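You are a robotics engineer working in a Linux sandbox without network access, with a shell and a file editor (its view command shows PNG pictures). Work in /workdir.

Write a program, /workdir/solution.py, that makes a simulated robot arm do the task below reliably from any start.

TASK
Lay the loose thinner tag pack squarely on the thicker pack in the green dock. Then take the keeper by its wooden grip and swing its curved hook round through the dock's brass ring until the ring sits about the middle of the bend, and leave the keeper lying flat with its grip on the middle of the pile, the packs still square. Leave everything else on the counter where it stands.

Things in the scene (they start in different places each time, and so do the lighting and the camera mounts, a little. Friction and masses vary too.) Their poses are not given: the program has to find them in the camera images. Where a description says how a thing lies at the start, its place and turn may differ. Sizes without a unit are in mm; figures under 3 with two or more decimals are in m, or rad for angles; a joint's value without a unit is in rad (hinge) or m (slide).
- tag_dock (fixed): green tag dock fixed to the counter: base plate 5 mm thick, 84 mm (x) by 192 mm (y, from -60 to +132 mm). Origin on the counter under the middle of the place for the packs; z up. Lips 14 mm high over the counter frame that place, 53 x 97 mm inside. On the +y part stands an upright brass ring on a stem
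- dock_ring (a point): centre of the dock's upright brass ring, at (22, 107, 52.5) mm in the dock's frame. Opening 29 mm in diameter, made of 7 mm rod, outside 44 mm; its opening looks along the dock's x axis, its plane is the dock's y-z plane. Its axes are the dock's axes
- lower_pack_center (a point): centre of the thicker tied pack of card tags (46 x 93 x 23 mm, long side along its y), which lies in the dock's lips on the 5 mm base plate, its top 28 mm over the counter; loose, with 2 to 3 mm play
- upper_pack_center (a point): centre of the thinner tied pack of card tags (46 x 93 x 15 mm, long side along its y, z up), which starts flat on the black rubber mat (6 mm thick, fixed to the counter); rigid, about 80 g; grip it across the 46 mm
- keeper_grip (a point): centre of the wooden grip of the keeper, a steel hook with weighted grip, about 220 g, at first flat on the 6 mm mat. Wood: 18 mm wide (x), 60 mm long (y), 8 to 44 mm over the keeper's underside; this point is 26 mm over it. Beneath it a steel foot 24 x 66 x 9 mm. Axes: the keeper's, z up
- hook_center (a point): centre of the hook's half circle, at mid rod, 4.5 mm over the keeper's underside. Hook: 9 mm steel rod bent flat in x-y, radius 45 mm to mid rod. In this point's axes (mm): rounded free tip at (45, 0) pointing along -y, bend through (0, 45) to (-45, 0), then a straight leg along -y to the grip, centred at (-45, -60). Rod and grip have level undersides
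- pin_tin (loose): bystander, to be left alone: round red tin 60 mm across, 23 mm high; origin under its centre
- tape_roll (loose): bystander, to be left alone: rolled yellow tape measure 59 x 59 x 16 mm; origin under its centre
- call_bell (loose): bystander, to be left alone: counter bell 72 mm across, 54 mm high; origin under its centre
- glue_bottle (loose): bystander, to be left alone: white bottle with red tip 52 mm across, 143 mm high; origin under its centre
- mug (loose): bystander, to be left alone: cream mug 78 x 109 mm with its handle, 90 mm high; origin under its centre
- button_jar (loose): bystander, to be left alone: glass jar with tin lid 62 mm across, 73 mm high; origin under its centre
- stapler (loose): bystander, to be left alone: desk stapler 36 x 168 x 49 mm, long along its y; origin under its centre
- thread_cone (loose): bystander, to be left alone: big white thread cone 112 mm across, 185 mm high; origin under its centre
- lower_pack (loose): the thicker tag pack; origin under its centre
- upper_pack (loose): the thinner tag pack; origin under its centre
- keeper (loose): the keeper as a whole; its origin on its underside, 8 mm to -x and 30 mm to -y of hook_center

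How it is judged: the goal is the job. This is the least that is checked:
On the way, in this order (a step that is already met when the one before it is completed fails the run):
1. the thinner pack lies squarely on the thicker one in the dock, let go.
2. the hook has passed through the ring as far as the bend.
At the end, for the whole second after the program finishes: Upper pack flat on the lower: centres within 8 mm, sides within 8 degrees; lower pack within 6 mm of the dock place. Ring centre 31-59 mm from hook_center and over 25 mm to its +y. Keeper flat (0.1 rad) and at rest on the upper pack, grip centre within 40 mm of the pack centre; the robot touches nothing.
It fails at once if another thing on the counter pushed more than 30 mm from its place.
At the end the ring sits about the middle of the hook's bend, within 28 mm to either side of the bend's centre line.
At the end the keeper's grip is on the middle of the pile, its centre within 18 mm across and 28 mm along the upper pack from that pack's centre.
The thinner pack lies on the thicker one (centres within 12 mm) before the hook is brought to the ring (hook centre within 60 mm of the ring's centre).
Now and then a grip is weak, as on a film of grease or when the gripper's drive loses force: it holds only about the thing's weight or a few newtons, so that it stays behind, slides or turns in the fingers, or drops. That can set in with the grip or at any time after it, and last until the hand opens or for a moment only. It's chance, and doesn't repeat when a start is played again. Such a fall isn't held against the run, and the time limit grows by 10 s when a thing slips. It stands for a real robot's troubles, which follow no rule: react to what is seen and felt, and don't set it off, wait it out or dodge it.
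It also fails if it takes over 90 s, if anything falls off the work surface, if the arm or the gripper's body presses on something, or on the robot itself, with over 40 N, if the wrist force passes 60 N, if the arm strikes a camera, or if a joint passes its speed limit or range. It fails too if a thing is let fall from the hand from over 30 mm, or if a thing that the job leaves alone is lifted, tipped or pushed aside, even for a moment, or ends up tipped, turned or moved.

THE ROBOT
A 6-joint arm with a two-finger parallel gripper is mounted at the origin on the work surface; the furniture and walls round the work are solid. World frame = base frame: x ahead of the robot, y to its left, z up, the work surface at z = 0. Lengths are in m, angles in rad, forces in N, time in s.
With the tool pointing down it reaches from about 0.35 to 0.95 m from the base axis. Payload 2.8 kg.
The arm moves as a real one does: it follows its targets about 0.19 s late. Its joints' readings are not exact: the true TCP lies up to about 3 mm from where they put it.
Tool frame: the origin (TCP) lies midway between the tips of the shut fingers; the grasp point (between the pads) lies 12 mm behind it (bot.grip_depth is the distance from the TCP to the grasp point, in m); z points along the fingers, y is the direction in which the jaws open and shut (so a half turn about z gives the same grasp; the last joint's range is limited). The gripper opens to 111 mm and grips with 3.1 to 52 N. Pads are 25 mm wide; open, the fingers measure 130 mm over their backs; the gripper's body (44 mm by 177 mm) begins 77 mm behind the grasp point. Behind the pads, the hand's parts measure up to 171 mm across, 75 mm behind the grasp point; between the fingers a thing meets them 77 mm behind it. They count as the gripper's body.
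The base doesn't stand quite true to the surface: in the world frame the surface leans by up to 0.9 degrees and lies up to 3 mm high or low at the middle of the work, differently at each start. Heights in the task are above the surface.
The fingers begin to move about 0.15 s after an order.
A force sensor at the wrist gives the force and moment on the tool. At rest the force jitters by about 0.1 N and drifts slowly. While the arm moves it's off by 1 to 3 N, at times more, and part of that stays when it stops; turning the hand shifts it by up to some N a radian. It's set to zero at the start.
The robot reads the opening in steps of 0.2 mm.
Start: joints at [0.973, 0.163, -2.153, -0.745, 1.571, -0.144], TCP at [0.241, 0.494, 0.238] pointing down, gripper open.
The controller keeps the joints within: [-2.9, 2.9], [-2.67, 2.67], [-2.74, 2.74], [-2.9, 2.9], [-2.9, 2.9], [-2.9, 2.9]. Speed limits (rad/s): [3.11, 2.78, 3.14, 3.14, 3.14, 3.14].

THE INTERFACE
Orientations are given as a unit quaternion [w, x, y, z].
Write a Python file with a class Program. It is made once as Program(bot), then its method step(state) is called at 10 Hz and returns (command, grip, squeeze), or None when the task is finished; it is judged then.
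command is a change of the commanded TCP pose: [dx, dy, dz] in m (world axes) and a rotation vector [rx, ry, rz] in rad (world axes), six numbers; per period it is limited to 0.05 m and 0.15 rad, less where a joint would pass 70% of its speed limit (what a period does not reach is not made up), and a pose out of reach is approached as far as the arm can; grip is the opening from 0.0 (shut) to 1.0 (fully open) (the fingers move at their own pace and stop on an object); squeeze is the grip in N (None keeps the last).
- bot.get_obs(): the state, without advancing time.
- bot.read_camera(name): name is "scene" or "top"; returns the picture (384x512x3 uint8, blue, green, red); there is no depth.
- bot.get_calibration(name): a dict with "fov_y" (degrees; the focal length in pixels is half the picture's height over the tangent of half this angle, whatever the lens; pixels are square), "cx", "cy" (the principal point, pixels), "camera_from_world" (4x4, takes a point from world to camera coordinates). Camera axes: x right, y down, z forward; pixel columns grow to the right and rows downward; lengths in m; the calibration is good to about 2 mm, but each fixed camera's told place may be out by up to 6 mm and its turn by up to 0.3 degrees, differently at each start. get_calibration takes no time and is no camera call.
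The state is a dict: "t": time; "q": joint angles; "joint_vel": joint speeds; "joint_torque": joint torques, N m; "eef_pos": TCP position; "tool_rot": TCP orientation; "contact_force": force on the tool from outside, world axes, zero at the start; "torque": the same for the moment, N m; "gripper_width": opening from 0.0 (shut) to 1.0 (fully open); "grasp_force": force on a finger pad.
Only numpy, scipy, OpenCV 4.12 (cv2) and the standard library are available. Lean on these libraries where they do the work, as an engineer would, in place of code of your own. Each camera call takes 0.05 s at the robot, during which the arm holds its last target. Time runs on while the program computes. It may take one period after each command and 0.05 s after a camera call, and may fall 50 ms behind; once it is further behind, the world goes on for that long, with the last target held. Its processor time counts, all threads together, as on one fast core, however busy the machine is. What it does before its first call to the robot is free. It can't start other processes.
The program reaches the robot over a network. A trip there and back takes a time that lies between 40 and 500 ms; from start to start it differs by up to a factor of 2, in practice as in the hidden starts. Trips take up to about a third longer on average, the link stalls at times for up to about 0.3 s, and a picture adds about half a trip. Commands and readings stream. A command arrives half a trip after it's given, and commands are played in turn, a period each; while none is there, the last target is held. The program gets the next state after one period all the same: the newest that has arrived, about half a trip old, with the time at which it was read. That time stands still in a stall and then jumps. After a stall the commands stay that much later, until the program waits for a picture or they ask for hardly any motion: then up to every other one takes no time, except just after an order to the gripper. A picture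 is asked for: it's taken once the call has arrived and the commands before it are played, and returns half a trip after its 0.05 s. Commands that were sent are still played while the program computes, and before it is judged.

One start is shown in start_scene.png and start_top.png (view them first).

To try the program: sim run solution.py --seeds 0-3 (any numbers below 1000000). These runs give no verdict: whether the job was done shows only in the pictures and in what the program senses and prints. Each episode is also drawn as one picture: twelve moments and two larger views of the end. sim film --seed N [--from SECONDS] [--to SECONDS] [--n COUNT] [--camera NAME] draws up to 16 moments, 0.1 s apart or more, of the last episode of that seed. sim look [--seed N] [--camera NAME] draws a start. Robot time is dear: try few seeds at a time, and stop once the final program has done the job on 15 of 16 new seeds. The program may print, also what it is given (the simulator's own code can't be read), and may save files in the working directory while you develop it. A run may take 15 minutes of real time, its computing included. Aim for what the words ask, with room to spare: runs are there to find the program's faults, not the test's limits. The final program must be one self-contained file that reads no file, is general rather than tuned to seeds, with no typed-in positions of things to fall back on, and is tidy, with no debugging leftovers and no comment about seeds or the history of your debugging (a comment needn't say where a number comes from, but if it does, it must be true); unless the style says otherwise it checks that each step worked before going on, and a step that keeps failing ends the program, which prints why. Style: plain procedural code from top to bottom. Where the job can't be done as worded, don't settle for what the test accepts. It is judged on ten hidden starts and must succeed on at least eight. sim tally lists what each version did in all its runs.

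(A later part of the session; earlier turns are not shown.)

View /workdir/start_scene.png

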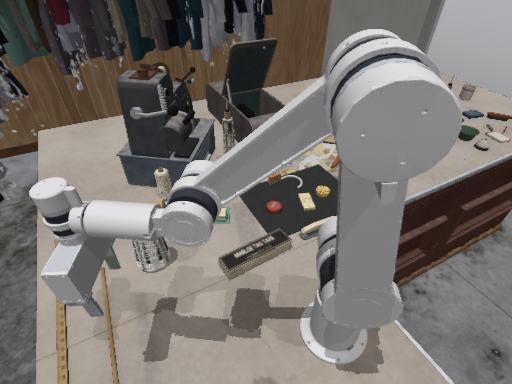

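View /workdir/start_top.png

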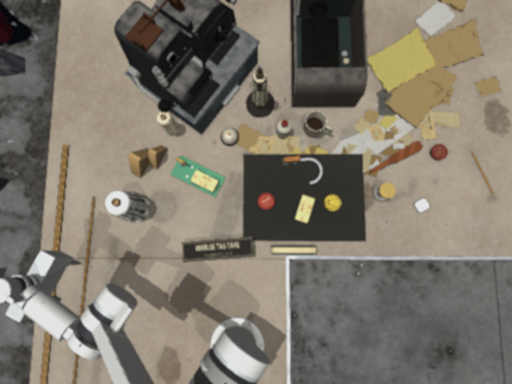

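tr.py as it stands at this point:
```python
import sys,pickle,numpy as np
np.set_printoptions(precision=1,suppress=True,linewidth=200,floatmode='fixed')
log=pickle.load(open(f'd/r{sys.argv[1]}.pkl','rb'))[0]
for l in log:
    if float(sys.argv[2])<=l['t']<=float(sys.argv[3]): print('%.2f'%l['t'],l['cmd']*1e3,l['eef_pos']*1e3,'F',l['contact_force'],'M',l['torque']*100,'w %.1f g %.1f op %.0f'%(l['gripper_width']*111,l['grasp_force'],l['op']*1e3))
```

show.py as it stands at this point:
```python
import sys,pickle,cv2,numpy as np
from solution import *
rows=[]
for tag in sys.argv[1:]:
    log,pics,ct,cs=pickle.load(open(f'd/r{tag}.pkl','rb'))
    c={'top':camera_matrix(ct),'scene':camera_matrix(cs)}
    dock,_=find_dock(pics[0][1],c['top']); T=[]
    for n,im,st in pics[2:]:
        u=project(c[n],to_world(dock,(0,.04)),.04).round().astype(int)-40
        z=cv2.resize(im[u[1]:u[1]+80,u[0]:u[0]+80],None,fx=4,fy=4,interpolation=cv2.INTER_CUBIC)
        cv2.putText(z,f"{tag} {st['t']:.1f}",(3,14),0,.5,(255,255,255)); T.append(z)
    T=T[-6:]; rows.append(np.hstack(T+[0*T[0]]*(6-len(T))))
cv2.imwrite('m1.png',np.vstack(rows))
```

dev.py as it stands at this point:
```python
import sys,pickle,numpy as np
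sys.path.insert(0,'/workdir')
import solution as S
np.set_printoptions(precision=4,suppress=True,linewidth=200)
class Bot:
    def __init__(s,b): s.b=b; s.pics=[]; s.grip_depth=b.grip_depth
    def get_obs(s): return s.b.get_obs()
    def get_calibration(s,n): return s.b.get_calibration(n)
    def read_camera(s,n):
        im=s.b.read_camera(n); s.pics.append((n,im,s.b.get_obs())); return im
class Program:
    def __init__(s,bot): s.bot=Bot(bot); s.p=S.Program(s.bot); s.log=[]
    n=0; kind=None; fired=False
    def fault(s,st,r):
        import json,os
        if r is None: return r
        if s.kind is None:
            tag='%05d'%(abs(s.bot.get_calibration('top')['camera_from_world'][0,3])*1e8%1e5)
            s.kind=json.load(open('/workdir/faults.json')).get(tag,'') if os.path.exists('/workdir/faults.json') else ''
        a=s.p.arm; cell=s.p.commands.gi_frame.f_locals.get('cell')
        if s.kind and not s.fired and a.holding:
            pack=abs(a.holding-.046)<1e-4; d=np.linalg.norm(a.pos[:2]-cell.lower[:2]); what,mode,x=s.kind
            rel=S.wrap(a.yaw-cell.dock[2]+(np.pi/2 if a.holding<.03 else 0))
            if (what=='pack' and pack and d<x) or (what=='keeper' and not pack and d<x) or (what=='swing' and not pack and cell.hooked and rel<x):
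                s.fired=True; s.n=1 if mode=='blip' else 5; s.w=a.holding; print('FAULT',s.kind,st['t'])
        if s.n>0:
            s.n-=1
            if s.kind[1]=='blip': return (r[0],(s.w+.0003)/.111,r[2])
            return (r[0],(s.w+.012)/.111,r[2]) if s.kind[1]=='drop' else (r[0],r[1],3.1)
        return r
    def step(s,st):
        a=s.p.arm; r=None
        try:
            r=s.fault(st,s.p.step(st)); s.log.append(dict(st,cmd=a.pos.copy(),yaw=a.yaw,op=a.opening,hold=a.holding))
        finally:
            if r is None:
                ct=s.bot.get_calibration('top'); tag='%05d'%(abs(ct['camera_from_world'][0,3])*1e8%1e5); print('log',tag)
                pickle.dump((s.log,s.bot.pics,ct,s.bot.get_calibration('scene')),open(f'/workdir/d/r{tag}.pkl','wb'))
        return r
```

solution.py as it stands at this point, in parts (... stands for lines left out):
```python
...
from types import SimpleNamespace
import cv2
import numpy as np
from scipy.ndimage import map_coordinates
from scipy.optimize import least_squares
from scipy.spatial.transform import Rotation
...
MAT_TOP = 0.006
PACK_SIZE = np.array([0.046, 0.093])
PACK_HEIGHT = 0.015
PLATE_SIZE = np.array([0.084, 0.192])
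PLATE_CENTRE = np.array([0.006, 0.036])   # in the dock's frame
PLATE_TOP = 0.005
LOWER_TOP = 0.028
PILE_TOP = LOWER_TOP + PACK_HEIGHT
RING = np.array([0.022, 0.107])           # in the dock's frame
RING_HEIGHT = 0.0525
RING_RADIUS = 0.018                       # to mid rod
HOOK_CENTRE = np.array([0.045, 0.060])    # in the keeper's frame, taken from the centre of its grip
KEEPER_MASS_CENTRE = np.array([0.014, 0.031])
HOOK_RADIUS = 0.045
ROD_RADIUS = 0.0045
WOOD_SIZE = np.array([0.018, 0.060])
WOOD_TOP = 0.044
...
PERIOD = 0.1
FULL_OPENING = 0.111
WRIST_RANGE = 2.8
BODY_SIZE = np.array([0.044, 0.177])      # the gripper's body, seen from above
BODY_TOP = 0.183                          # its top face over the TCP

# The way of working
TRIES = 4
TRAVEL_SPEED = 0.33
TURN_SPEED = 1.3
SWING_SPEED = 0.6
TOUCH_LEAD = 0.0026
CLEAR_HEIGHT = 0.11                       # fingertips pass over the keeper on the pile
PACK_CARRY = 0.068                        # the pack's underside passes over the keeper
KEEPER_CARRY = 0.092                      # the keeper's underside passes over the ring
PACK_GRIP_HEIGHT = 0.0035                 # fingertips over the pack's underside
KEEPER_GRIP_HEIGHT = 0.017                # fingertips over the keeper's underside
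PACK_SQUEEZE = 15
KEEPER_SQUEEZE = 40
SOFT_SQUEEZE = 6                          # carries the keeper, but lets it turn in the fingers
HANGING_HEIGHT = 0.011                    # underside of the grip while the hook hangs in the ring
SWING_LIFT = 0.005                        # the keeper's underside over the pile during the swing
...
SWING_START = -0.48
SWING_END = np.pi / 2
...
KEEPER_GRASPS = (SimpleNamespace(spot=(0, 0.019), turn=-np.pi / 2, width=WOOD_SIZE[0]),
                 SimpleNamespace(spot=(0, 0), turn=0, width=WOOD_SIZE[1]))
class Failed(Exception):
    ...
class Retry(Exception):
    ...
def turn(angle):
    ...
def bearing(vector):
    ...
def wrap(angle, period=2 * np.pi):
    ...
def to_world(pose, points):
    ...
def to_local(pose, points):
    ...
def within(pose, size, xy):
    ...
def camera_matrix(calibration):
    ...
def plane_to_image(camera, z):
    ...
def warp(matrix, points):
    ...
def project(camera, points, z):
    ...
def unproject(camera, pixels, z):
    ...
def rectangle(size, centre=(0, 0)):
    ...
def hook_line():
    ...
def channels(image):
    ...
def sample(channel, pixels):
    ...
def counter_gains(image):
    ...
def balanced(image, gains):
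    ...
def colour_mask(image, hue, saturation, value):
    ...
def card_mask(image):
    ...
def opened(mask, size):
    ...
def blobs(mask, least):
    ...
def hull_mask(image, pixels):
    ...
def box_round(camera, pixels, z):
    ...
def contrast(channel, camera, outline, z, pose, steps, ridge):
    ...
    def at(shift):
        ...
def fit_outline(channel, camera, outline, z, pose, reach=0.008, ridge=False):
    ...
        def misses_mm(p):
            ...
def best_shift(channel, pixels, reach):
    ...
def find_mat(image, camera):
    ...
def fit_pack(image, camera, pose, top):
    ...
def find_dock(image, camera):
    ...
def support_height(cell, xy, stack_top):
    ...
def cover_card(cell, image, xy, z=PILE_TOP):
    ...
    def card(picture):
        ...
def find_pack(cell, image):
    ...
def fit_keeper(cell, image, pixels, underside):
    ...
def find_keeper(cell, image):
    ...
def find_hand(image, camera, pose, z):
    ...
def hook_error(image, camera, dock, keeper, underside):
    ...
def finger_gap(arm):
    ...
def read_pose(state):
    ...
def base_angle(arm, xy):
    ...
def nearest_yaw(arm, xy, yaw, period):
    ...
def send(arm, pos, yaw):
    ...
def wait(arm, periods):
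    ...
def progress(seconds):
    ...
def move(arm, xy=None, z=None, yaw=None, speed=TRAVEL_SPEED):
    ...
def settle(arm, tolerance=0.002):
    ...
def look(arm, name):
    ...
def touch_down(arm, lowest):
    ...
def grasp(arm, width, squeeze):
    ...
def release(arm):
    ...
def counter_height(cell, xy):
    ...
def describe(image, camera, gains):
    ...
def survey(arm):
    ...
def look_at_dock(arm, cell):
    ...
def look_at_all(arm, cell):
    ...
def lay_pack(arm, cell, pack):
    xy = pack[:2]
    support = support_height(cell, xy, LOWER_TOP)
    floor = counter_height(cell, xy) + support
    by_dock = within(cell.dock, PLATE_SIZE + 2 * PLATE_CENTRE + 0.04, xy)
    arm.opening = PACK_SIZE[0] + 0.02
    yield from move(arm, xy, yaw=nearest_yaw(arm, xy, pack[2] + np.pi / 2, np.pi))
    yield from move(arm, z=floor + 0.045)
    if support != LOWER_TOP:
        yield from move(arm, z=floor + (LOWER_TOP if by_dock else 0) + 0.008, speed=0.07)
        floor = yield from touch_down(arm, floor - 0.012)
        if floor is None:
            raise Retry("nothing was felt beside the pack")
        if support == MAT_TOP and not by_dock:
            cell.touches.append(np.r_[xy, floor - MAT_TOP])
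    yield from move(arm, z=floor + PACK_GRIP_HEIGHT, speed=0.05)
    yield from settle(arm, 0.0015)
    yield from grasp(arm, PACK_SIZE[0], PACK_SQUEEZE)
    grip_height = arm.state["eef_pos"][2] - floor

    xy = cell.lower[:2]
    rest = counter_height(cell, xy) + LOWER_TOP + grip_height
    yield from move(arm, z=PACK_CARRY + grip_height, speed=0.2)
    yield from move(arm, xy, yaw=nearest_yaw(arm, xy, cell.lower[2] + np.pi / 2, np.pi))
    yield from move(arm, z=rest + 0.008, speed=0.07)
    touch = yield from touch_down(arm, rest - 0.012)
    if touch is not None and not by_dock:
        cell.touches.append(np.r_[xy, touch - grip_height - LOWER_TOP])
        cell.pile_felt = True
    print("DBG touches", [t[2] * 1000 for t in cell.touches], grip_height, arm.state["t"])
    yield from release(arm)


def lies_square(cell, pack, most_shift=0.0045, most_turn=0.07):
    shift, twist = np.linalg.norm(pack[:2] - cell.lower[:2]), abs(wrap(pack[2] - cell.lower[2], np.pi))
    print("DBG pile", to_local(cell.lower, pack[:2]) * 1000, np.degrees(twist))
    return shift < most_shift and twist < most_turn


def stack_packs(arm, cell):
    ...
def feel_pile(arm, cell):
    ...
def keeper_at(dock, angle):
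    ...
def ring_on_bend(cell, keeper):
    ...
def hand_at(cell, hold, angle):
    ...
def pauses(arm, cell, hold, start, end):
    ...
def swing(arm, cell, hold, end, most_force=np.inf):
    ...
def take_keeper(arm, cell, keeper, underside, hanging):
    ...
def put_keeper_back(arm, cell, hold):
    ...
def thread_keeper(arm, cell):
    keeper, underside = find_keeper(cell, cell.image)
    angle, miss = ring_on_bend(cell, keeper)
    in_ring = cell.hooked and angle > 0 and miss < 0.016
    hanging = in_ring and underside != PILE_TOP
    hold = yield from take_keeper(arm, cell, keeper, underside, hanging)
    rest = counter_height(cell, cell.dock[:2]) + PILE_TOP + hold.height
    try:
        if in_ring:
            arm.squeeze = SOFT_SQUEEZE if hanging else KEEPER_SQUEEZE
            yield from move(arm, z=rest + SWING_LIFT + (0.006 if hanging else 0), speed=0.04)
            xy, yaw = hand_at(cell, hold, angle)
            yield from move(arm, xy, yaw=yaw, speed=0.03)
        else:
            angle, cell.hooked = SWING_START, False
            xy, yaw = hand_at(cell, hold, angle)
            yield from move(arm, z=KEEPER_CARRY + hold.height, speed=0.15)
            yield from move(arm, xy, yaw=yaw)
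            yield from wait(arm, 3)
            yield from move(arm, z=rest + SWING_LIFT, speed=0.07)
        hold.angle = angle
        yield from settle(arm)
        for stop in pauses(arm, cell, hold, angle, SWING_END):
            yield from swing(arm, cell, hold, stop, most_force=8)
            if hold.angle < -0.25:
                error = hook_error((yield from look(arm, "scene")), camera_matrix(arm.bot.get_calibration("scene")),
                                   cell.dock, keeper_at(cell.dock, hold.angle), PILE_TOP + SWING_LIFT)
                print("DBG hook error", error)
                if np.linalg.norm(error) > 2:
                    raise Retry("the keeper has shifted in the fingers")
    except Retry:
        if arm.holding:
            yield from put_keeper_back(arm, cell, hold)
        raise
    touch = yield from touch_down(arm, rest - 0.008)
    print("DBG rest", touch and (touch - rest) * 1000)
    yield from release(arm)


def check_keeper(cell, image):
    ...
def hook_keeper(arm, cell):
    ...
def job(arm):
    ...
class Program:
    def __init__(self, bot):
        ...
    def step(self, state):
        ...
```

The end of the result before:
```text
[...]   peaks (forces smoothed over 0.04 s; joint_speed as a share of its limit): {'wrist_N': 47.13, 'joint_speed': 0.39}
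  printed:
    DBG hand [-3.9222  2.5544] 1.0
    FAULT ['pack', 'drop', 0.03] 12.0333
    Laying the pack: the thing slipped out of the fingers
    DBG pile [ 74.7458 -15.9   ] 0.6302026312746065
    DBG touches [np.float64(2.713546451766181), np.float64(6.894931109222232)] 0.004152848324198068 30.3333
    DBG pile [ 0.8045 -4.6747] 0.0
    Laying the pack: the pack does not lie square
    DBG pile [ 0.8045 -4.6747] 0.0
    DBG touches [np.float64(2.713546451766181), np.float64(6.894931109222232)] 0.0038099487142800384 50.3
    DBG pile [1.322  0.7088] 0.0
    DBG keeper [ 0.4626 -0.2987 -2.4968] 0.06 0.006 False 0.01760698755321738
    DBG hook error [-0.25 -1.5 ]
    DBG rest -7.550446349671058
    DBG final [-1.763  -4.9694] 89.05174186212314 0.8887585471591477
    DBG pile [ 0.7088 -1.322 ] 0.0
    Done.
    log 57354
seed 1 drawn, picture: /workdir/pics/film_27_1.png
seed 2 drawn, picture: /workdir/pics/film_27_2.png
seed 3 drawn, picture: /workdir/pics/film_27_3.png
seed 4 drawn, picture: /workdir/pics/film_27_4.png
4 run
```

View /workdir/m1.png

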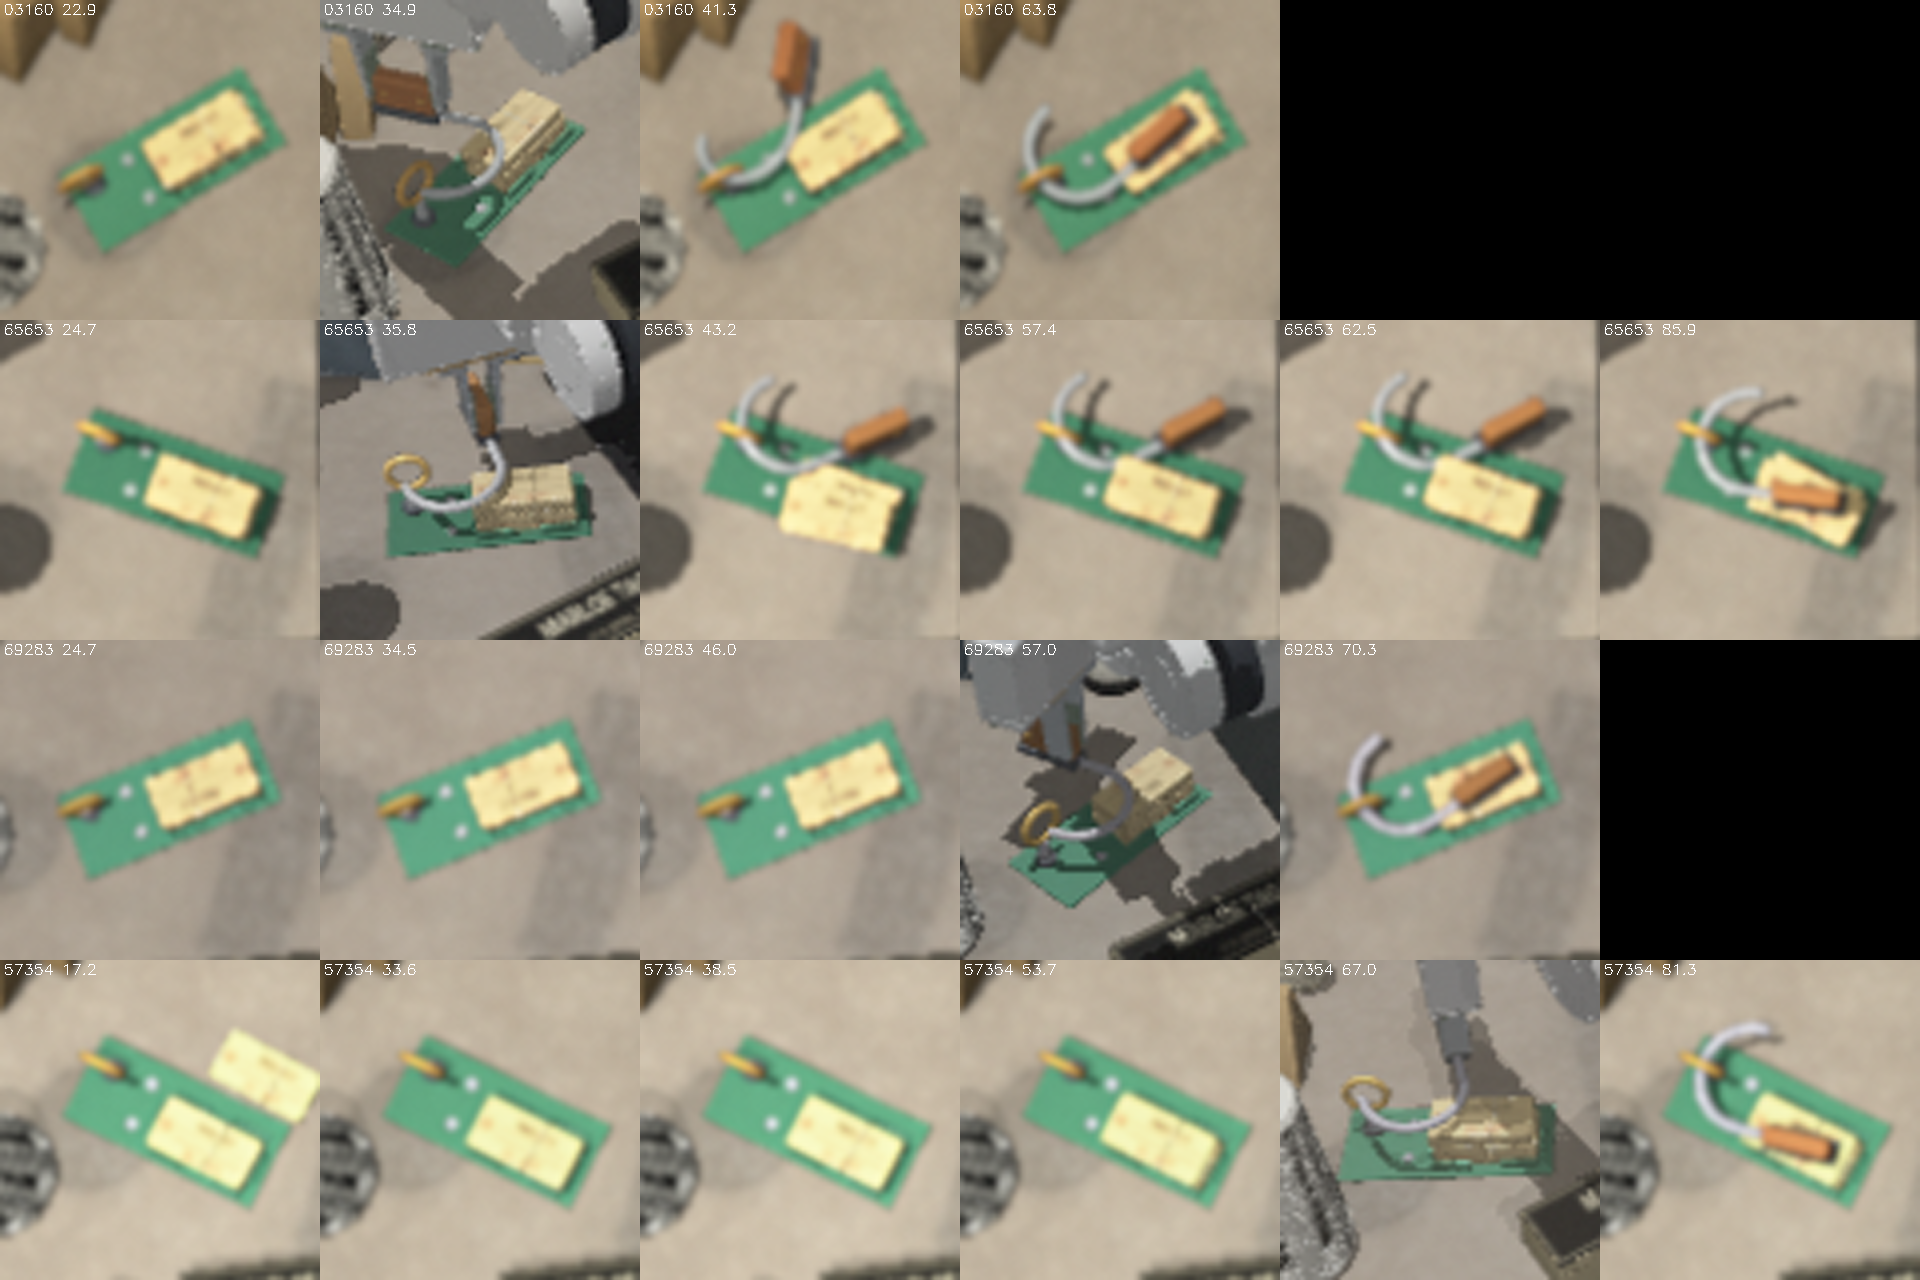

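```bash
cd /workdir; cat > pk.py <<'E'
import sys,pickle,numpy as np
for tag in sys.argv[1:]:
    log=pickle.load(open(f'd/r{tag}.pkl','rb'))[0]; F=np.array([np.linalg.norm(l['contact_force']) for l in log]); o=[]
    for i,l in enumerate(log):
        if F[i]>6 and F[i]==F[max(0,i-12):i+12].max(): o.append('%.0fs:%.0fN(z%.0f,w%.0f)'%(l['t'],F[i],l['eef_pos'][2]*1e3,l['gripper_width']*111))
    weak=[round(l['t'],1) for l in log if l['hold'] and l['grasp_force']<(12 if abs(l['hold']-.046)<1e-3 else 30)]
    print(tag,*o,'weak',weak[:1],weak[-1:])
E
python3 pk.py 03160 65653 69283 57354; python3 - <<'E'
s=open('solution.py').read()
def rep(a,b):
    global s
    assert s.count(a)==1,a
    s=s.replace(a,b)
rep("TOUCH_LEAD = 0.0026","TOUCH_LEAD = 0.0023")
rep("most_shift=0.0045","most_shift=0.005")
rep('''    by_dock = within(cell.dock, PLATE_SIZE + 2 * PLATE_CENTRE + 0.04, xy)
''','''    on_mat = within(cell.mat, cell.mat_size - 0.03, xy)      # elsewhere a finger may land on something else
''')
rep('''        yield from move(arm, z=floor + (LOWER_TOP if by_dock else 0) + 0.008, speed=0.07)
''','''        by_dock = within(cell.dock, PLATE_SIZE + 0.09, xy - turn(cell.dock[2]) @ PLATE_CENTRE)
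        yield from move(arm, z=floor + 0.008 + (LOWER_TOP if by_dock else 0 if on_mat else MAT_TOP), speed=0.07)
''')
rep("if support == MAT_TOP and not by_dock:","if on_mat:")
rep("if touch is not None and not by_dock:","if touch is not None and on_mat:")
rep('''        if in_ring:
            arm.squeeze = SOFT_SQUEEZE if hanging else KEEPER_SQUEEZE
            yield from move(arm, z=rest + SWING_LIFT + (0.006 if hanging else 0), speed=0.04)
''','''        if hanging:                            # turn away from the pile about the ring before rising past it
            arm.squeeze = SOFT_SQUEEZE
            ring = to_world(cell.dock, RING)
            yield from move(arm, ring + turn(0.25) @ (arm.pos[:2] - ring), arm.pos[2] + 0.006, arm.yaw + 0.25, 0.04)
        if in_ring:
            yield from move(arm, z=rest + SWING_LIFT + (0.007 if hanging else 0), speed=0.04)
''')
open('solution.py','w').write(s)
s=open('dev.py').read()
rep("(s.w+.0003)","(s.w+.0015)")
open('dev.py','w').write(s)
E
echo '{"03160":["keeper","blip",0.2],"65653":["swing","drop",1.1],"69283":["keeper","blip",0.14]}' > faults.json; sim run dev.py --seeds 1-3; python3 show.py 03160 65653 69283;python3 pk.py 03160 65653 69283
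```

View /workdir/m1.png

```text
03160 9s:38N(z5,w66) 17s:13N(z31,w46) 18s:12N(z31,w46) 27s:21N(z23,w60) 27s:21N(z23,w60) 50s:19N(z27,w22) 51s:8N(z68,w24) 58s:10N(z62,w18) 61s:9N(z62,w18) weak [36.3] [60.5]
65653 11s:42N(z2,w66) 20s:17N(z32,w46) 30s:7N(z22,w18) 48s:7N(z32,w46) 52s:13N(z37,w46) 54s:13N(z37,w46) 81s:11N(z61,w18) 82s:11N(z61,w18) weak [37.9] [82.9]
69283 11s:27N(z1,w66) 19s:14N(z29,w46) 22s:14N(z29,w46) 40s:7N(z20,w18) 52s:8N(z20,w18) 67s:16N(z55,w18) weak [29.1] [41.0]
57354 9s:31N(z8,w66) 22s:47N(z7,w66) 29s:13N(z39,w46) 49s:16N(z38,w46) 59s:8N(z26,w60) 76s:17N(z60,w60) 78s:17N(z60,w60) weak [12.3] [12.9]
seed 1: ran (66.33 s, 0.43 s of it while the program computed)
  peaks (forces smoothed over 0.04 s; joint_speed as a share of its limit): {'wrist_N': 24.58, 'joint_speed': 0.51}
  printed:
    DBG hand [-2.5717  7.1498] 1.0
    DBG touches [np.float64(-1.105387590281913)] 0.004645374383984097 17.25
    DBG pile [-0.539   2.0517] 0.0
    DBG felt -2.517393460657179
    DBG keeper [ 0.4887 -0.215  -2.3281] 0.06 0.006 False 0.01753956835827738
    FAULT ['keeper', 'blip', 0.2] 34.05
    Hooking the keeper: the thing slipped out of the fingers
    DBG pile [-0.539   2.0517] 0.0
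    DBG keeper [ 0.5347  0.0057 -0.1757] 0.018 0.0 False 0.017472372996527413
    DBG hook error [-1.25  0.25]
    DBG rest -3.5718598427455923
    DBG final [-2.8421 -4.1475] 95.28962741369627 2.2352975590234356
    DBG pile [-0.539   2.0517] 0.0
    Done.
    log 03160
seed 2: ran (103.32 s, 0.63 s of it while the program computed)
  peaks (forces smoothed over 0.04 s; joint_speed as a share of its limit): {'wrist_N': 36.83, 'joint_speed': 0.52}
  printed:
    DBG hand [6.364  1.7289] 1.0
    Laying the pack: the thing slipped out of the fingers
    DBG pile [ 138.6112 -397.48  ] 1.4150605663754394
    DBG touches [np.float64(-3.8434415917990363), np.float64(-3.867508058696718), np.float64(-0.22790568802175462)] 0.00463700915055975 38.0083
    DBG pile [0. 0.] 0.0
    DBG keeper [ 0.5927 -0.0999 -3.7423] 0.018 0.006 False 0.01745962176835179
    DBG hook error [-0.75  0.75]
    FAULT ['swing', 'drop', 1.1] 51.875
    Hooking the keeper: the thing slipped out of the fingers
    DBG pile [-16.1554   0.0403] 9.0
    The thinner pack has been knocked askew.
    DBG touches [np.float64(-3.8434415917990363), np.float64(-3.867508058696718), np.float64(-0.22790568802175462)] 0.004259612138990697 68.8
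    DBG pile [0. 0.] 0.0
    DBG keeper [0.571  0.0662 0.4983] 0.018 0.0 True 0.01834766446656135
    DBG rest 9.717129162078757
    DBG final [-0.4588 -7.1781] 88.69007021882067 1.4763092794392794
    DBG pile [-0.0201 -8.0777] 9.0
    Stopped: the keeper is in place, but the packs are no longer square
    log 65653
seed 3: ran (61.02 s, 0.6 s of it while the program computed)
  peaks (forces smoothed over 0.04 s; joint_speed as a share of its limit): {'wrist_N': 22.88, 'joint_speed': 0.34}
  printed:
    DBG hand [ 2.5092 -3.0211] 1.0
    DBG touches [np.float64(-4.691592931910765), np.float64(-3.142724495117804)] 0.004678567883554344 21.75
    DBG pile [-0.8377  1.9489] 0.0
    DBG keeper [ 0.5811 -0.0938  2.0481] 0.018 0.006 False 0.01752875460188847
    FAULT ['keeper', 'blip', 0.14] 30.5417
    Hooking the keeper: the thing slipped out of the fingers
    DBG pile [-0.8377  1.9489] 0.0
    DBG keeper [0.5869 0.0227 2.0503] 0.018 0.0 False 0.017647235769248877
    DBG hook error [-0.5  -0.25]
    DBG rest -3.238228665317554
    DBG final [ 2.6844 -8.1769] 84.50021738099595 1.0221747931535365
    DBG pile [-1.3933  0.5556] 0.0
    Done.
    log 69283
seed 1 drawn, picture: /workdir/pics/film_30_1.png
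seed 2 drawn, picture: /workdir/pics/film_30_2.png
seed 3 drawn, picture: /workdir/pics/film_30_3.png
3 run
03160 10s:25N(z5,w66) 27s:16N(z40,w10) 32s:8N(z23,w60) 61s:11N(z54,w18) weak [11.7] [34.5]
65653 12s:32N(z2,w66) 28s:37N(z2,w66) 36s:15N(z32,w46) 38s:15N(z32,w46) 47s:7N(z109,w18) 63s:6N(z32,w46) 66s:14N(z37,w46) 87s:7N(z29,w18) 88s:12N(z37,w19) 90s:14N(z74,w19) 97s:11N(z71,w18) 99s:11N(z71,w18) weak [13.9] [98.8]
69283 11s:23N(z1,w66) 22s:15N(z29,w46) 54s:16N(z54,w18) 56s:9N(z54,w18) weak [30.9] [30.9]
```

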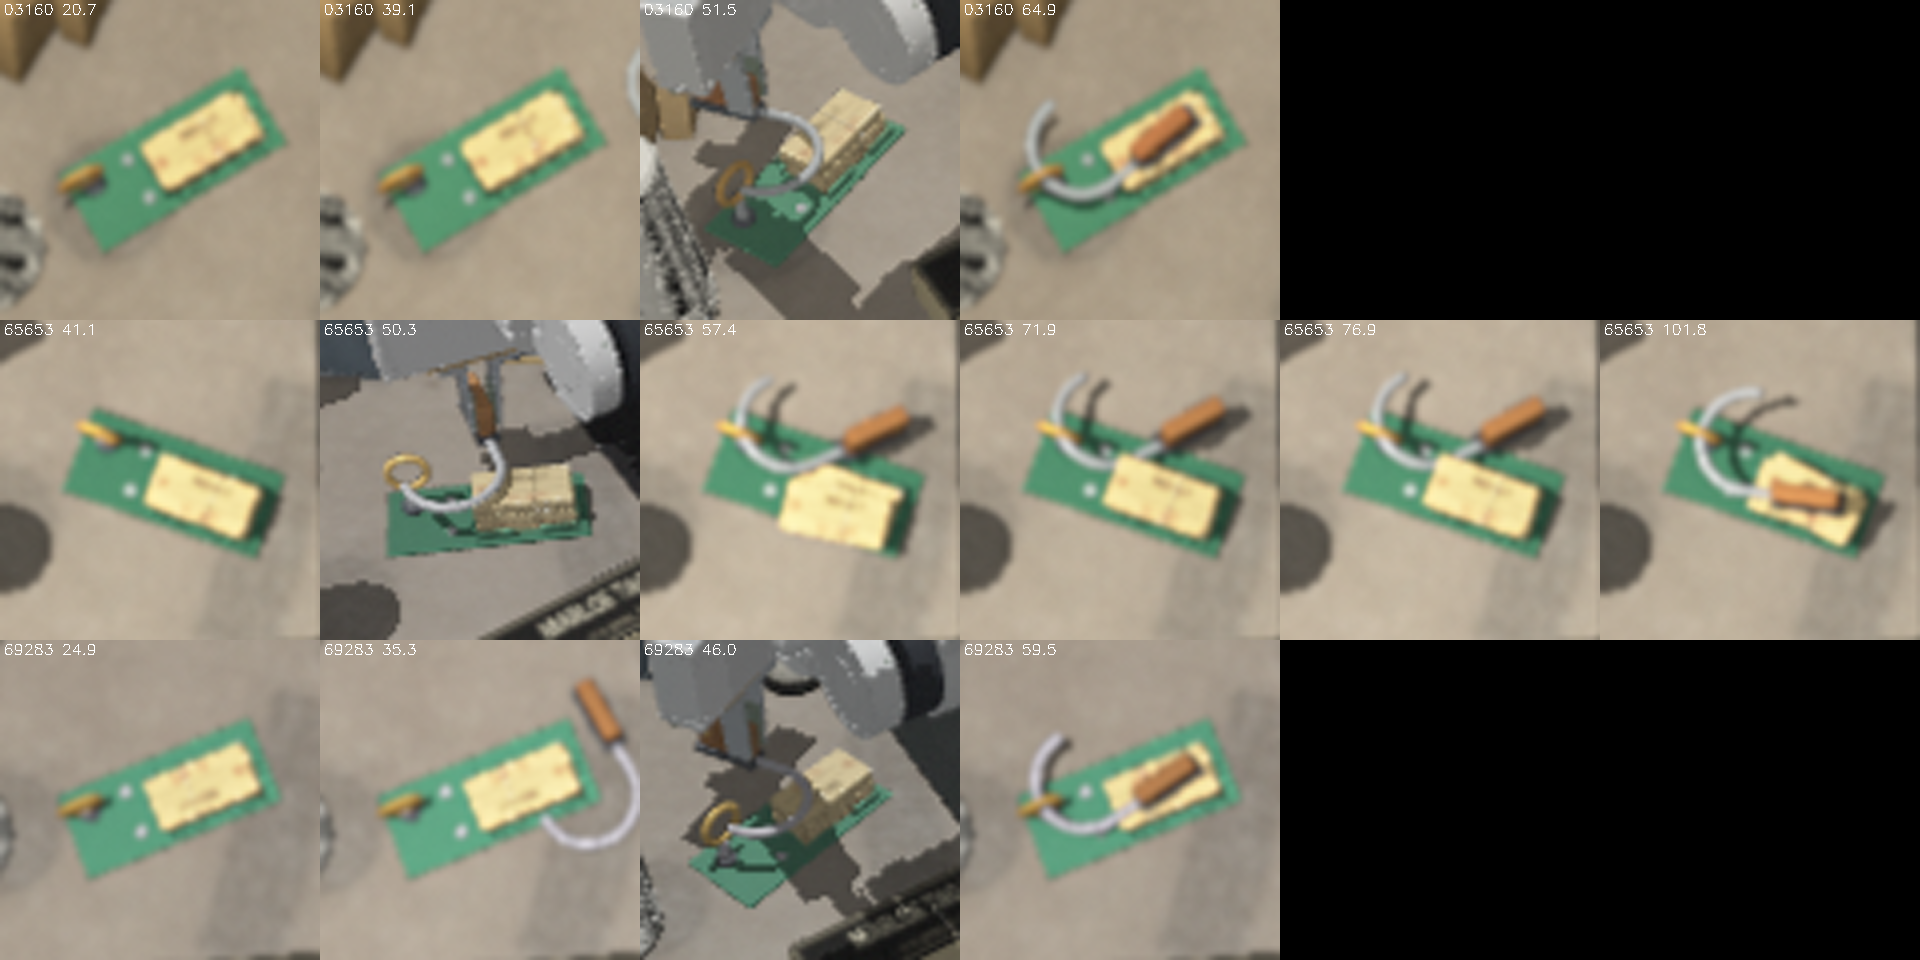

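```bash
cd /workdir; python3 tr.py 65653 86 98 | awk 'NR%3==0'| cut -c1-130;  python3 - <<'E'
s=open('dev.py').read()
s=s.replace("        if s.kind and not s.fired and a.holding:",'''        if s.kind and s.kind[0]=='tilt':
            ax=np.r_[-np.sin(a.yaw),np.cos(a.yaw),0]; c=np.array(r[0]); d=s.kind[2]/3
            if not s.fired and s.n<3 and abs(a.opening-.042)<1e-4 and a.pos[2]<.08: c[3:]+=d*ax; s.n+=1
            elif s.n>0 and a.holding and a.pos[2]>.07: c[3:]-=d*ax; s.n-=1; s.fired=True
            return c,r[1],r[2]
        if s.kind and not s.fired and a.holding:''')
open('dev.py','w').write(s)
E
echo '{"65653":["tilt","",0.36],"69283":["tilt","",0.15]}' > faults.json; sim run dev.py --seeds 2-3; python3 show.py 65653 69283;python3 pk.py 65653 69283
```

View /workdir/m1.png

```text
86.27 [571.0  66.2  29.9] [571.2  66.5  28.6] F [-0.4  0.2 -0.1] M [-0.0  0.6  0.1] w 42.0 g 0.0 op 0
86.59 [571.0  66.2  29.9] [571.1  66.7  28.5] F [-4.8  4.5  1.5] M [105.6 102.9  46.8] w 18.3 g 39.6 op 0
86.89 [576.2  67.4  31.0] [571.4  67.0  30.2] F [-3.1  2.8 -2.1] M [49.3 60.6 27.2] w 18.1 g 39.2 op 0
87.19 [586.6  69.8  33.3] [571.7  66.4  30.4] F [-1.2 -0.2 -1.5] M [-2.8  4.7 -3.3] w 17.9 g 6.0 op 0
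87.48 [596.4  72.1  35.4] [580.5  66.2  32.6] F [-1.9 -0.0 -0.1] M [-9.3 24.5  5.5] w 17.9 g 6.0 op 0
87.79 [598.7  72.7  36.5] [591.1  69.3  35.5] F [-4.4 -3.1 -0.3] M [-71.9  80.4  11.8] w 18.1 g 6.0 op 0
88.08 [598.7  72.7  45.2] [597.5  70.5  37.1] F [-8.9 -8.4 -0.4] M [-157.9  160.5   11.3] w 19.2 g 6.0 op 0
88.39 [598.7  72.7  56.3] [597.5  70.9  37.6] F [-6.4 -7.4 -0.8] M [-118.8  122.3   13.7] w 18.3 g 6.0 op 0
88.67 [598.7  72.7  67.5] [598.4  71.0  47.7] F [-5.4 -2.8 -2.8] M [-72.2  97.4  14.3] w 18.3 g 6.0 op 0
88.97 [598.7  72.7  73.0] [599.2  71.6  59.5] F [-4.9 -1.6 -3.2] M [-30.6  79.3  14.9] w 19.0 g 5.9 op 0
89.28 [594.3  73.2  73.0] [600.0  73.1  71.7] F [-2.3  1.0 -3.3] M [ 9.5 41.7 14.7] w 19.7 g 5.9 op 0
89.58 [585.5  74.3  73.0] [600.0  73.1  74.5] F [-2.7  1.2 -2.4] M [17.4 48.5 19.0] w 19.7 g 6.0 op 0
89.89 [576.7  75.4  73.0] [591.1  73.1  73.3] F [ 1.2 -4.8 -2.1] M [-91.4 -18.4   4.2] w 19.0 g 5.9 op 0
90.19 [567.8  76.5  73.0] [583.0  73.1  74.0] F [  1.1 -13.9   0.6] M [-286.0  -22.7    8.1] w 19.0 g 6.0 op 0
90.48 [559.0  77.6  73.0] [574.2  75.2  73.9] F [ 2.2 -7.3 -0.6] M [-155.1  -30.9  -11.3] w 18.1 g 6.0 op 0
90.78 [550.1  78.7  73.0] [565.8  75.9  74.0] F [  0.6 -12.3   2.5] M [-229.2  -18.1   -8.8] w 18.1 g 6.0 op 0
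91.08 [541.3  79.8  73.0] [556.8  77.1  73.9] F [ 1.6 -6.8 -0.6] M [-129.2  -25.3  -17.6] w 18.6 g 6.1 op 0
91.38 [532.5  80.9  73.0] [547.6  78.9  73.8] F [ 1.0 -4.9 -0.8] M [-83.1 -27.0 -21.1] w 18.8 g 6.2 op 0
91.69 [523.6  82.0  73.0] [538.2  80.7  73.7] F [ 0.5 -3.0 -1.8] M [-48.6 -34.3 -22.4] w 18.8 g 6.2 op 0
91.97 [514.8  83.1  73.0] [529.8  81.9  73.4] F [ 0.0 -1.2 -2.3] M [-23.8 -10.1 -10.3] w 18.6 g 5.9 op 0
92.27 [506.0  84.2  73.0] [521.0  83.1  73.5] F [ 0.3  0.1 -3.1] M [-2.2  1.5 -3.3] w 18.1 g 6.0 op 0
92.58 [497.6  85.2  73.0] [511.8  84.1  73.6] F [ 0.6  0.1 -2.3] M [-2.0  2.3  0.3] w 18.1 g 6.0 op 0
92.88 [495.6  85.5  73.0] [503.0  85.2  73.6] F [ 0.1  0.3 -2.9] M [-2.5  3.7 -0.5] w 18.1 g 6.0 op 0
93.17 [495.6  85.5  73.0] [496.9  85.9  73.7] F [-0.2  0.2 -2.5] M [-3.1  2.9 -1.4] w 18.1 g 6.0 op 0
93.47 [496.2  84.8  73.0] [495.9  86.0  73.6] F [ 0.0 -0.1 -2.6] M [-2.2  2.8 -2.0] w 18.1 g 6.0 op 0
93.78 [496.9  84.2  73.0] [495.9  85.9  73.6] F [-0.2 -0.2 -2.6] M [-1.2  0.5 -0.6] w 18.1 g 6.0 op 0
94.08 [496.9  84.2  73.0] [495.9  85.8  73.6] F [-0.1 -0.1 -3.0] M [-1.1  1.6  1.7] w 18.1 g 6.0 op 0
94.39 [496.9  84.2  73.0] [495.9  85.9  73.6] F [-0.1 -0.1 -2.6] M [-2.1  2.3 -0.7] w 18.1 g 6.0 op 0
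94.53 [496.9  84.2  73.0] [495.9  85.8  73.6] F [ 0.1 -0.0 -2.4] M [-1.1  1.9  0.4] w 18.1 g 6.0 op 0
94.97 [496.9  84.2  73.0] [497.5  84.7  74.3] F [-0.1 -0.0 -2.2] M [-2.7  1.4  0.8] w 18.1 g 6.0 op 0
95.28 [496.9  84.2  71.6] [497.2  84.5  73.9] F [-0.2  0.1 -2.5] M [-1.7  2.5  0.2] w 18.1 g 6.0 op 0
95.58 [496.9  84.2  71.6] [497.2  84.4  73.9] F [-0.1  0.1 -2.7] M [-2.5  4.3 -0.4] w 18.1 g 6.0 op 0
95.89 [496.9  84.2  70.4] [496.5  84.4  72.2] F [-0.6 -0.1 -2.2] M [-0.5  1.5  0.0] w 18.1 g 6.0 op 0
96.18 [496.9  84.2  69.3] [496.9  84.4  71.6] F [ 0.4  0.0 -2.6] M [-0.5  4.1 -0.3] w 18.1 g 6.0 op 0
96.48 [496.9  84.2  71.2] [497.6  84.4  70.8] F [-1.9 -0.5  6.8] M [ 2.5 38.2  2.3] w 17.9 g 6.0 op 0
96.78 [496.9  84.2  71.2] [497.8  84.4  70.7] F [-2.5 -0.4 10.0] M [ 1.1 53.5  0.8] w 17.9 g 6.0 op 0
97.08 [496.9  84.2  71.2] [497.9  84.3  70.7] F [-2.8 -0.5 10.2] M [ 1.9 54.2  0.4] w 17.9 g 6.0 op 0
97.39 [496.9  84.2  71.2] [497.9  84.4  70.7] F [-2.8 -0.4 10.1] M [ 1.6 54.0  1.3] w 17.9 g 6.0 op 0
97.69 [496.9  84.2  71.2] [497.8  84.3  70.7] F [-2.7 -0.5 10.1] M [ 1.1 53.5  1.9] w 17.9 g 6.0 op 0
97.99 [496.9  84.2  71.2] [497.8  84.4  70.7] F [-2.7 -0.5 10.1] M [ 1.1 53.6  0.8] w 17.9 g 6.0 op 0
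seed 2: stopped at 66.68 s: the force at the wrist passed 60 N (66.68 s, 0.44 s of it while the program computed)
  peaks (forces smoothed over 0.04 s; joint_speed as a share of its limit): {'wrist_N': 63.51, 'joint_speed': 0.52}
  printed:
    DBG hand [6.3791 1.7671] 1.0
    DBG touches [np.float64(-3.9075771408566187), np.float64(-0.29531935340140414)] 0.0046454970257810094 21.7333
    DBG pile [0.8405 1.9477] 0.0
    DBG keeper [ 0.5928 -0.1003 -3.7464] 0.018 0.006 False 0.017785287738640375
    Hooking the keeper: the arm did not reach its target
    DBG pile [0.8405 1.9477] 5.999999999999996
    The thinner pack has been knocked askew.
    Laying the pack: the arm did not reach its target
    DBG pile [-21.1782  -3.5682] 27.0
    Laying the pack: the arm did not reach its target
seed 3: stopped at 110.01 s: out of time (110.01 s, 0.42 s of it while the program computed)
  peaks (forces smoothed over 0.04 s; joint_speed as a share of its limit): {'wrist_N': 35.71, 'joint_speed': 0.34}
  printed:
    DBG hand [ 2.5092 -3.0211] 1.0
    Laying the pack: the thing slipped out of the fingers
    DBG pile [-197.551  -377.0878] 6.047707948232606
    Laying the pack: the thing slipped out of the fingers
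    DBG pile [-199.2242 -377.0216] 6.405235759020199
    DBG touches [np.float64(-4.727582530021191), np.float64(-4.678317300190804), np.float64(-4.704788730780174), np.float64(-3.0725236415970225)] 0.004130722045081326 54.8333
    DBG pile [-1.3933  0.5556] 0.0
    DBG keeper [ 0.5811 -0.0938  2.0481] 0.018 0.006 False 0.017973676846987585
    Hooking the keeper: the arm did not reach its target
    DBG pile [-1.3933  0.5556] 0.0
    DBG keeper [ 0.5784 -0.1017  2.0279] 0.018 0.006 False 0.01663879378455461
    DBG hook error [-0.25  0.25]
    DBG rest -2.4373103190250474
seed 2 drawn, picture: /workdir/pics/film_32_2.png
seed 3 drawn, picture: /workdir/pics/film_32_3.png
2 run
65653 12s:32N(z2,w66) 28s:37N(z2,w66) 36s:15N(z32,w46) 38s:15N(z32,w46) 47s:7N(z109,w18) 63s:6N(z32,w46) 66s:14N(z37,w46) 87s:7N(z29,w18) 88s:12N(z37,w19) 90s:14N(z74,w19) 97s:11N(z71,w18) 99s:11N(z71,w18) weak [13.9] [98.8]
69283 11s:23N(z1,w66) 22s:15N(z29,w46) 54s:16N(z54,w18) 56s:9N(z54,w18) weak [30.9] [30.9]
```

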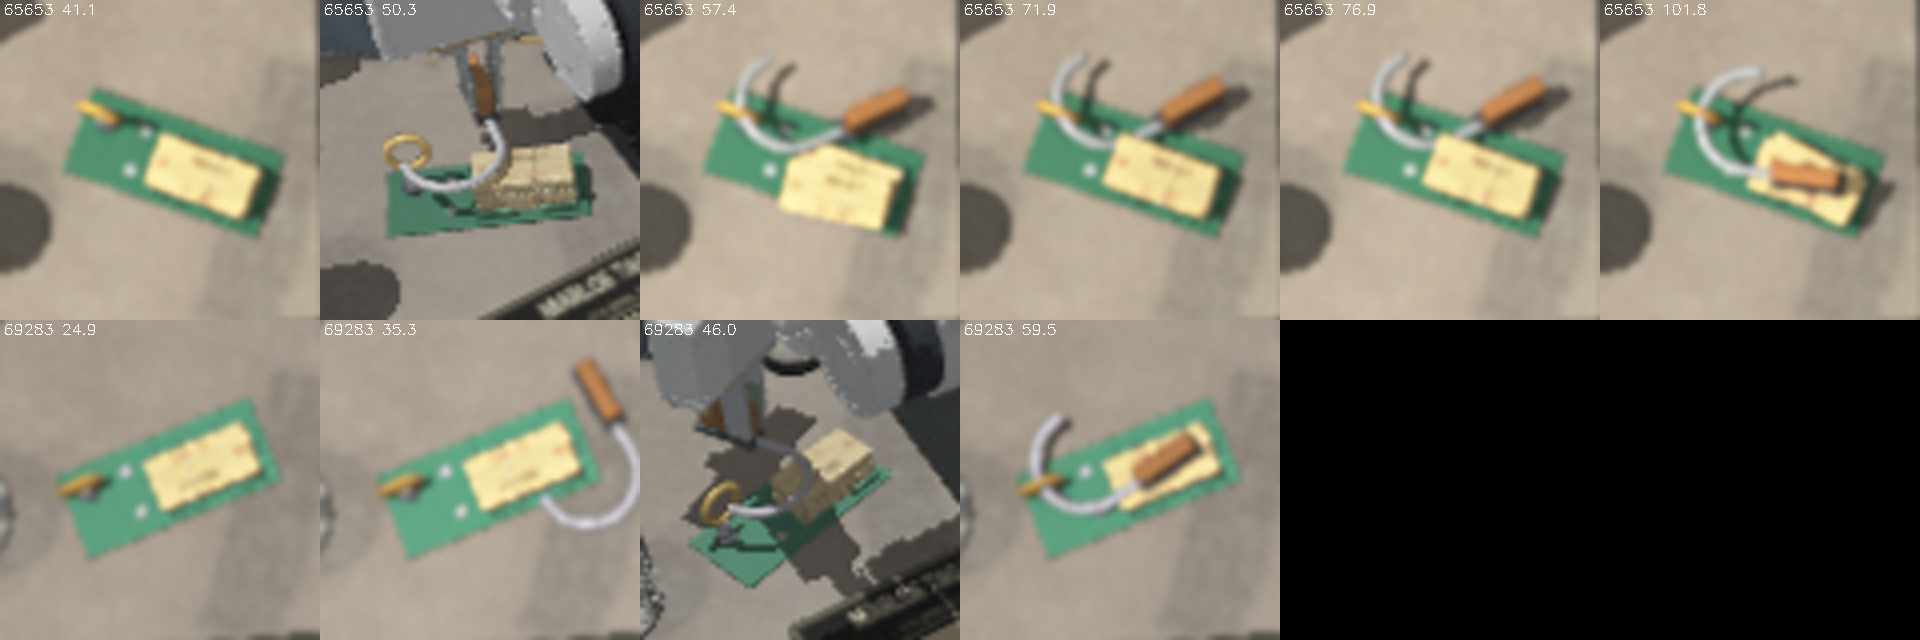

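```bash
cd /workdir; sim film --seed 2 --from 28 --to 46 --n 12 --camera scene
```

View /workdir/pics/part_2_2.png

```text
picture: /workdir/pics/part_2_2.png
```

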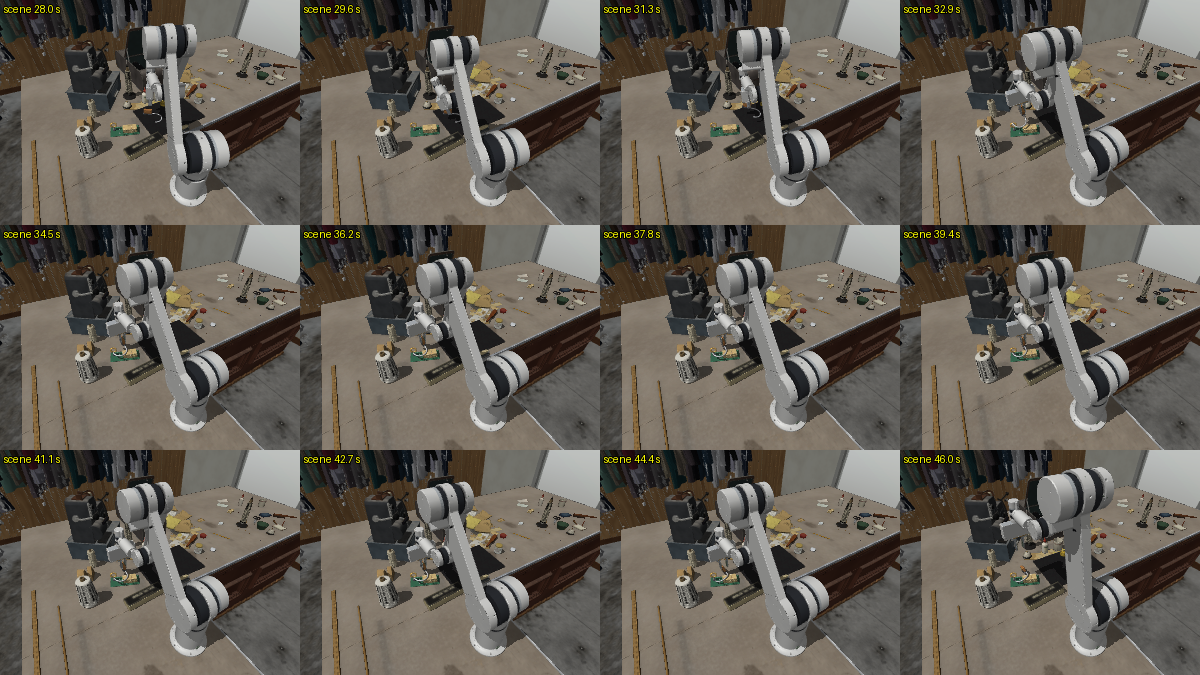

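```bash
cd /workdir; python3 - <<'E'
s=open('dev.py').read()
s=s.replace("            if r is None:\n                ct","            if r is None or len(s.log)%100==0:\n                ct").replace("; print('log',tag)","; r is None and print('log',tag)")
s=s.replace("        if r is None: return r\n","        if r is None: return r\n        if s.kind and len(s.kind)>3 and s.fired and not s.p.arm.holding and s.p.arm.pos[2]>.2: return None\n").replace("what,mode,x=s.kind","what,mode,x=s.kind[:3]")
open('dev.py','w').write(s)
E
echo '{"65653":["tilt","",0.36,"stop"]}' > faults.json; sim run dev.py --seeds 2; python3 tr.py 65653 27 48 | awk 'NR%3==0'| cut -c1-130
```

```text
seed 2: ran (34.65 s, 0.25 s of it while the program computed)
  peaks (forces smoothed over 0.04 s; joint_speed as a share of its limit): {'wrist_N': 32.23, 'joint_speed': 0.37}
  printed:
    DBG hand [6.364  1.7289] 1.0
    DBG touches [np.float64(-3.8434415917990363), np.float64(-0.23371159396716468)] 0.004186921757286303 22.45
    DBG pile [0. 0.] 0.0
    DBG keeper [ 0.5928 -0.1002 -3.7464] 0.018 0.006 False 0.017719501357932255
    Hooking the keeper: the thing slipped out of the fingers
    log 65653
seed 2 drawn, picture: /workdir/pics/film_33_2.png
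1 run
27.26 [ 560.7 -155.5  110.0] [ 544.4 -187.8  110.6] F [-0.5  0.9 -0.9] M [-1.2 -0.8 -0.7] w 42.0 g 0.0 op 42
27.57 [ 569.2 -139.7  110.0] [ 553.3 -171.6  110.7] F [ 0.2 -1.4 -1.6] M [1.2 0.3 1.1] w 42.0 g 0.0 op 42
27.84 [ 577.7 -123.8  110.0] [ 561.3 -157.2  110.7] F [-2.5 -1.0 -0.6] M [-0.3  0.9 -2.2] w 42.0 g 0.0 op 42
28.16 [ 582.0 -115.9  110.0] [ 570.4 -140.5  110.6] F [-1.5 -1.9 -1.2] M [ 3.1 -3.1 -0.9] w 42.0 g 0.0 op 42
28.46 [ 582.0 -115.9   86.1] [ 578.4 -125.8  110.6] F [ 1.2 -0.0  0.0] M [ 1.3 -1.1  2.5] w 42.0 g 0.0 op 42
28.76 [ 582.0 -115.9   72.9] [ 580.3 -119.3  105.9] F [ 0.1  0.2 -0.3] M [ 1.2  2.8 -0.3] w 42.0 g 0.0 op 42
29.07 [ 582.0 -115.9   55.2] [ 580.5 -118.4   77.4] F [ 1.5 -2.2 -1.0] M [ 4.4 -2.8 -0.3] w 42.0 g 0.0 op 42
29.37 [ 582.0 -115.9   32.5] [ 583.2 -114.9   68.3] F [ 1.3 -0.8  1.0] M [ 21.8 -15.1  -0.1] w 42.0 g 0.0 op 42
29.66 [ 582.0 -115.9   21.1] [ 580.8 -115.8   48.0] F [-0.7 -0.1  0.5] M [ 20.0 -14.2   0.4] w 42.0 g 0.0 op 42
29.95 [ 582.0 -115.9   21.1] [ 581.5 -115.5   28.1] F [-0.9 -1.3  0.1] M [ 20.6 -13.4   0.4] w 42.0 g 0.0 op 42
30.26 [ 582.0 -115.9   21.1] [ 582.3 -115.5   22.2] F [ 0.2 -0.0 -0.0] M [ 18.3 -16.4   0.8] w 42.0 g 0.0 op 0
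30.57 [ 582.0 -115.9   21.1] [ 582.6 -115.6   22.3] F [ 0.0 -0.3 -0.2] M [ 20.6 -13.3   0.4] w 41.8 g 0.0 op 0
30.63 [ 582.0 -115.9   21.1] [ 582.6 -115.6   22.3] F [-0.4 -0.0  0.0] M [ 18.8 -14.5  -0.5] w 36.9 g 0.0 op 0
31.16 [ 582.0 -115.9   31.0] [ 582.4 -115.7   21.9] F [-0.1  0.2  0.0] M [26.3 -5.8  0.5] w 17.9 g 8.9 op 0
31.47 [ 582.0 -115.9   72.8] [ 582.4 -115.6   21.8] F [ 0.4  0.0 -0.6] M [ 29.3 -11.7   3.1] w 17.9 g 8.9 op 0
31.77 [ 582.0 -115.9  107.3] [ 585.4 -114.6   50.8] F [ 0.3 -1.1 -1.4] M [30.3  6.3 -7.0] w 16.8 g 8.4 op 0
32.04 [ 582.0 -115.9  107.3] [ 585.9 -110.6   90.1] F [-0.9 -0.0  0.9] M [ 5.8 -2.6  0.1] w 0.4 g 0.0 op 22
32.36 [ 582.0 -115.9  107.7] [ 584.4 -113.2  108.8] F [0.2 0.5 0.3] M [ 1.2  0.5 -0.2] w 14.8 g 0.0 op 22
32.67 [ 582.0 -115.9  110.0] [ 582.5 -115.0  107.8] F [-0.3 -0.3  0.0] M [-1.1 -0.5 -0.8] w 22.1 g 0.0 op 22
32.97 [ 582.0 -115.9  157.9] [ 582.8 -115.6  109.4] F [-0.4  0.2 -0.2] M [ 0.4  1.7 -0.2] w 22.1 g 0.0 op 22
```

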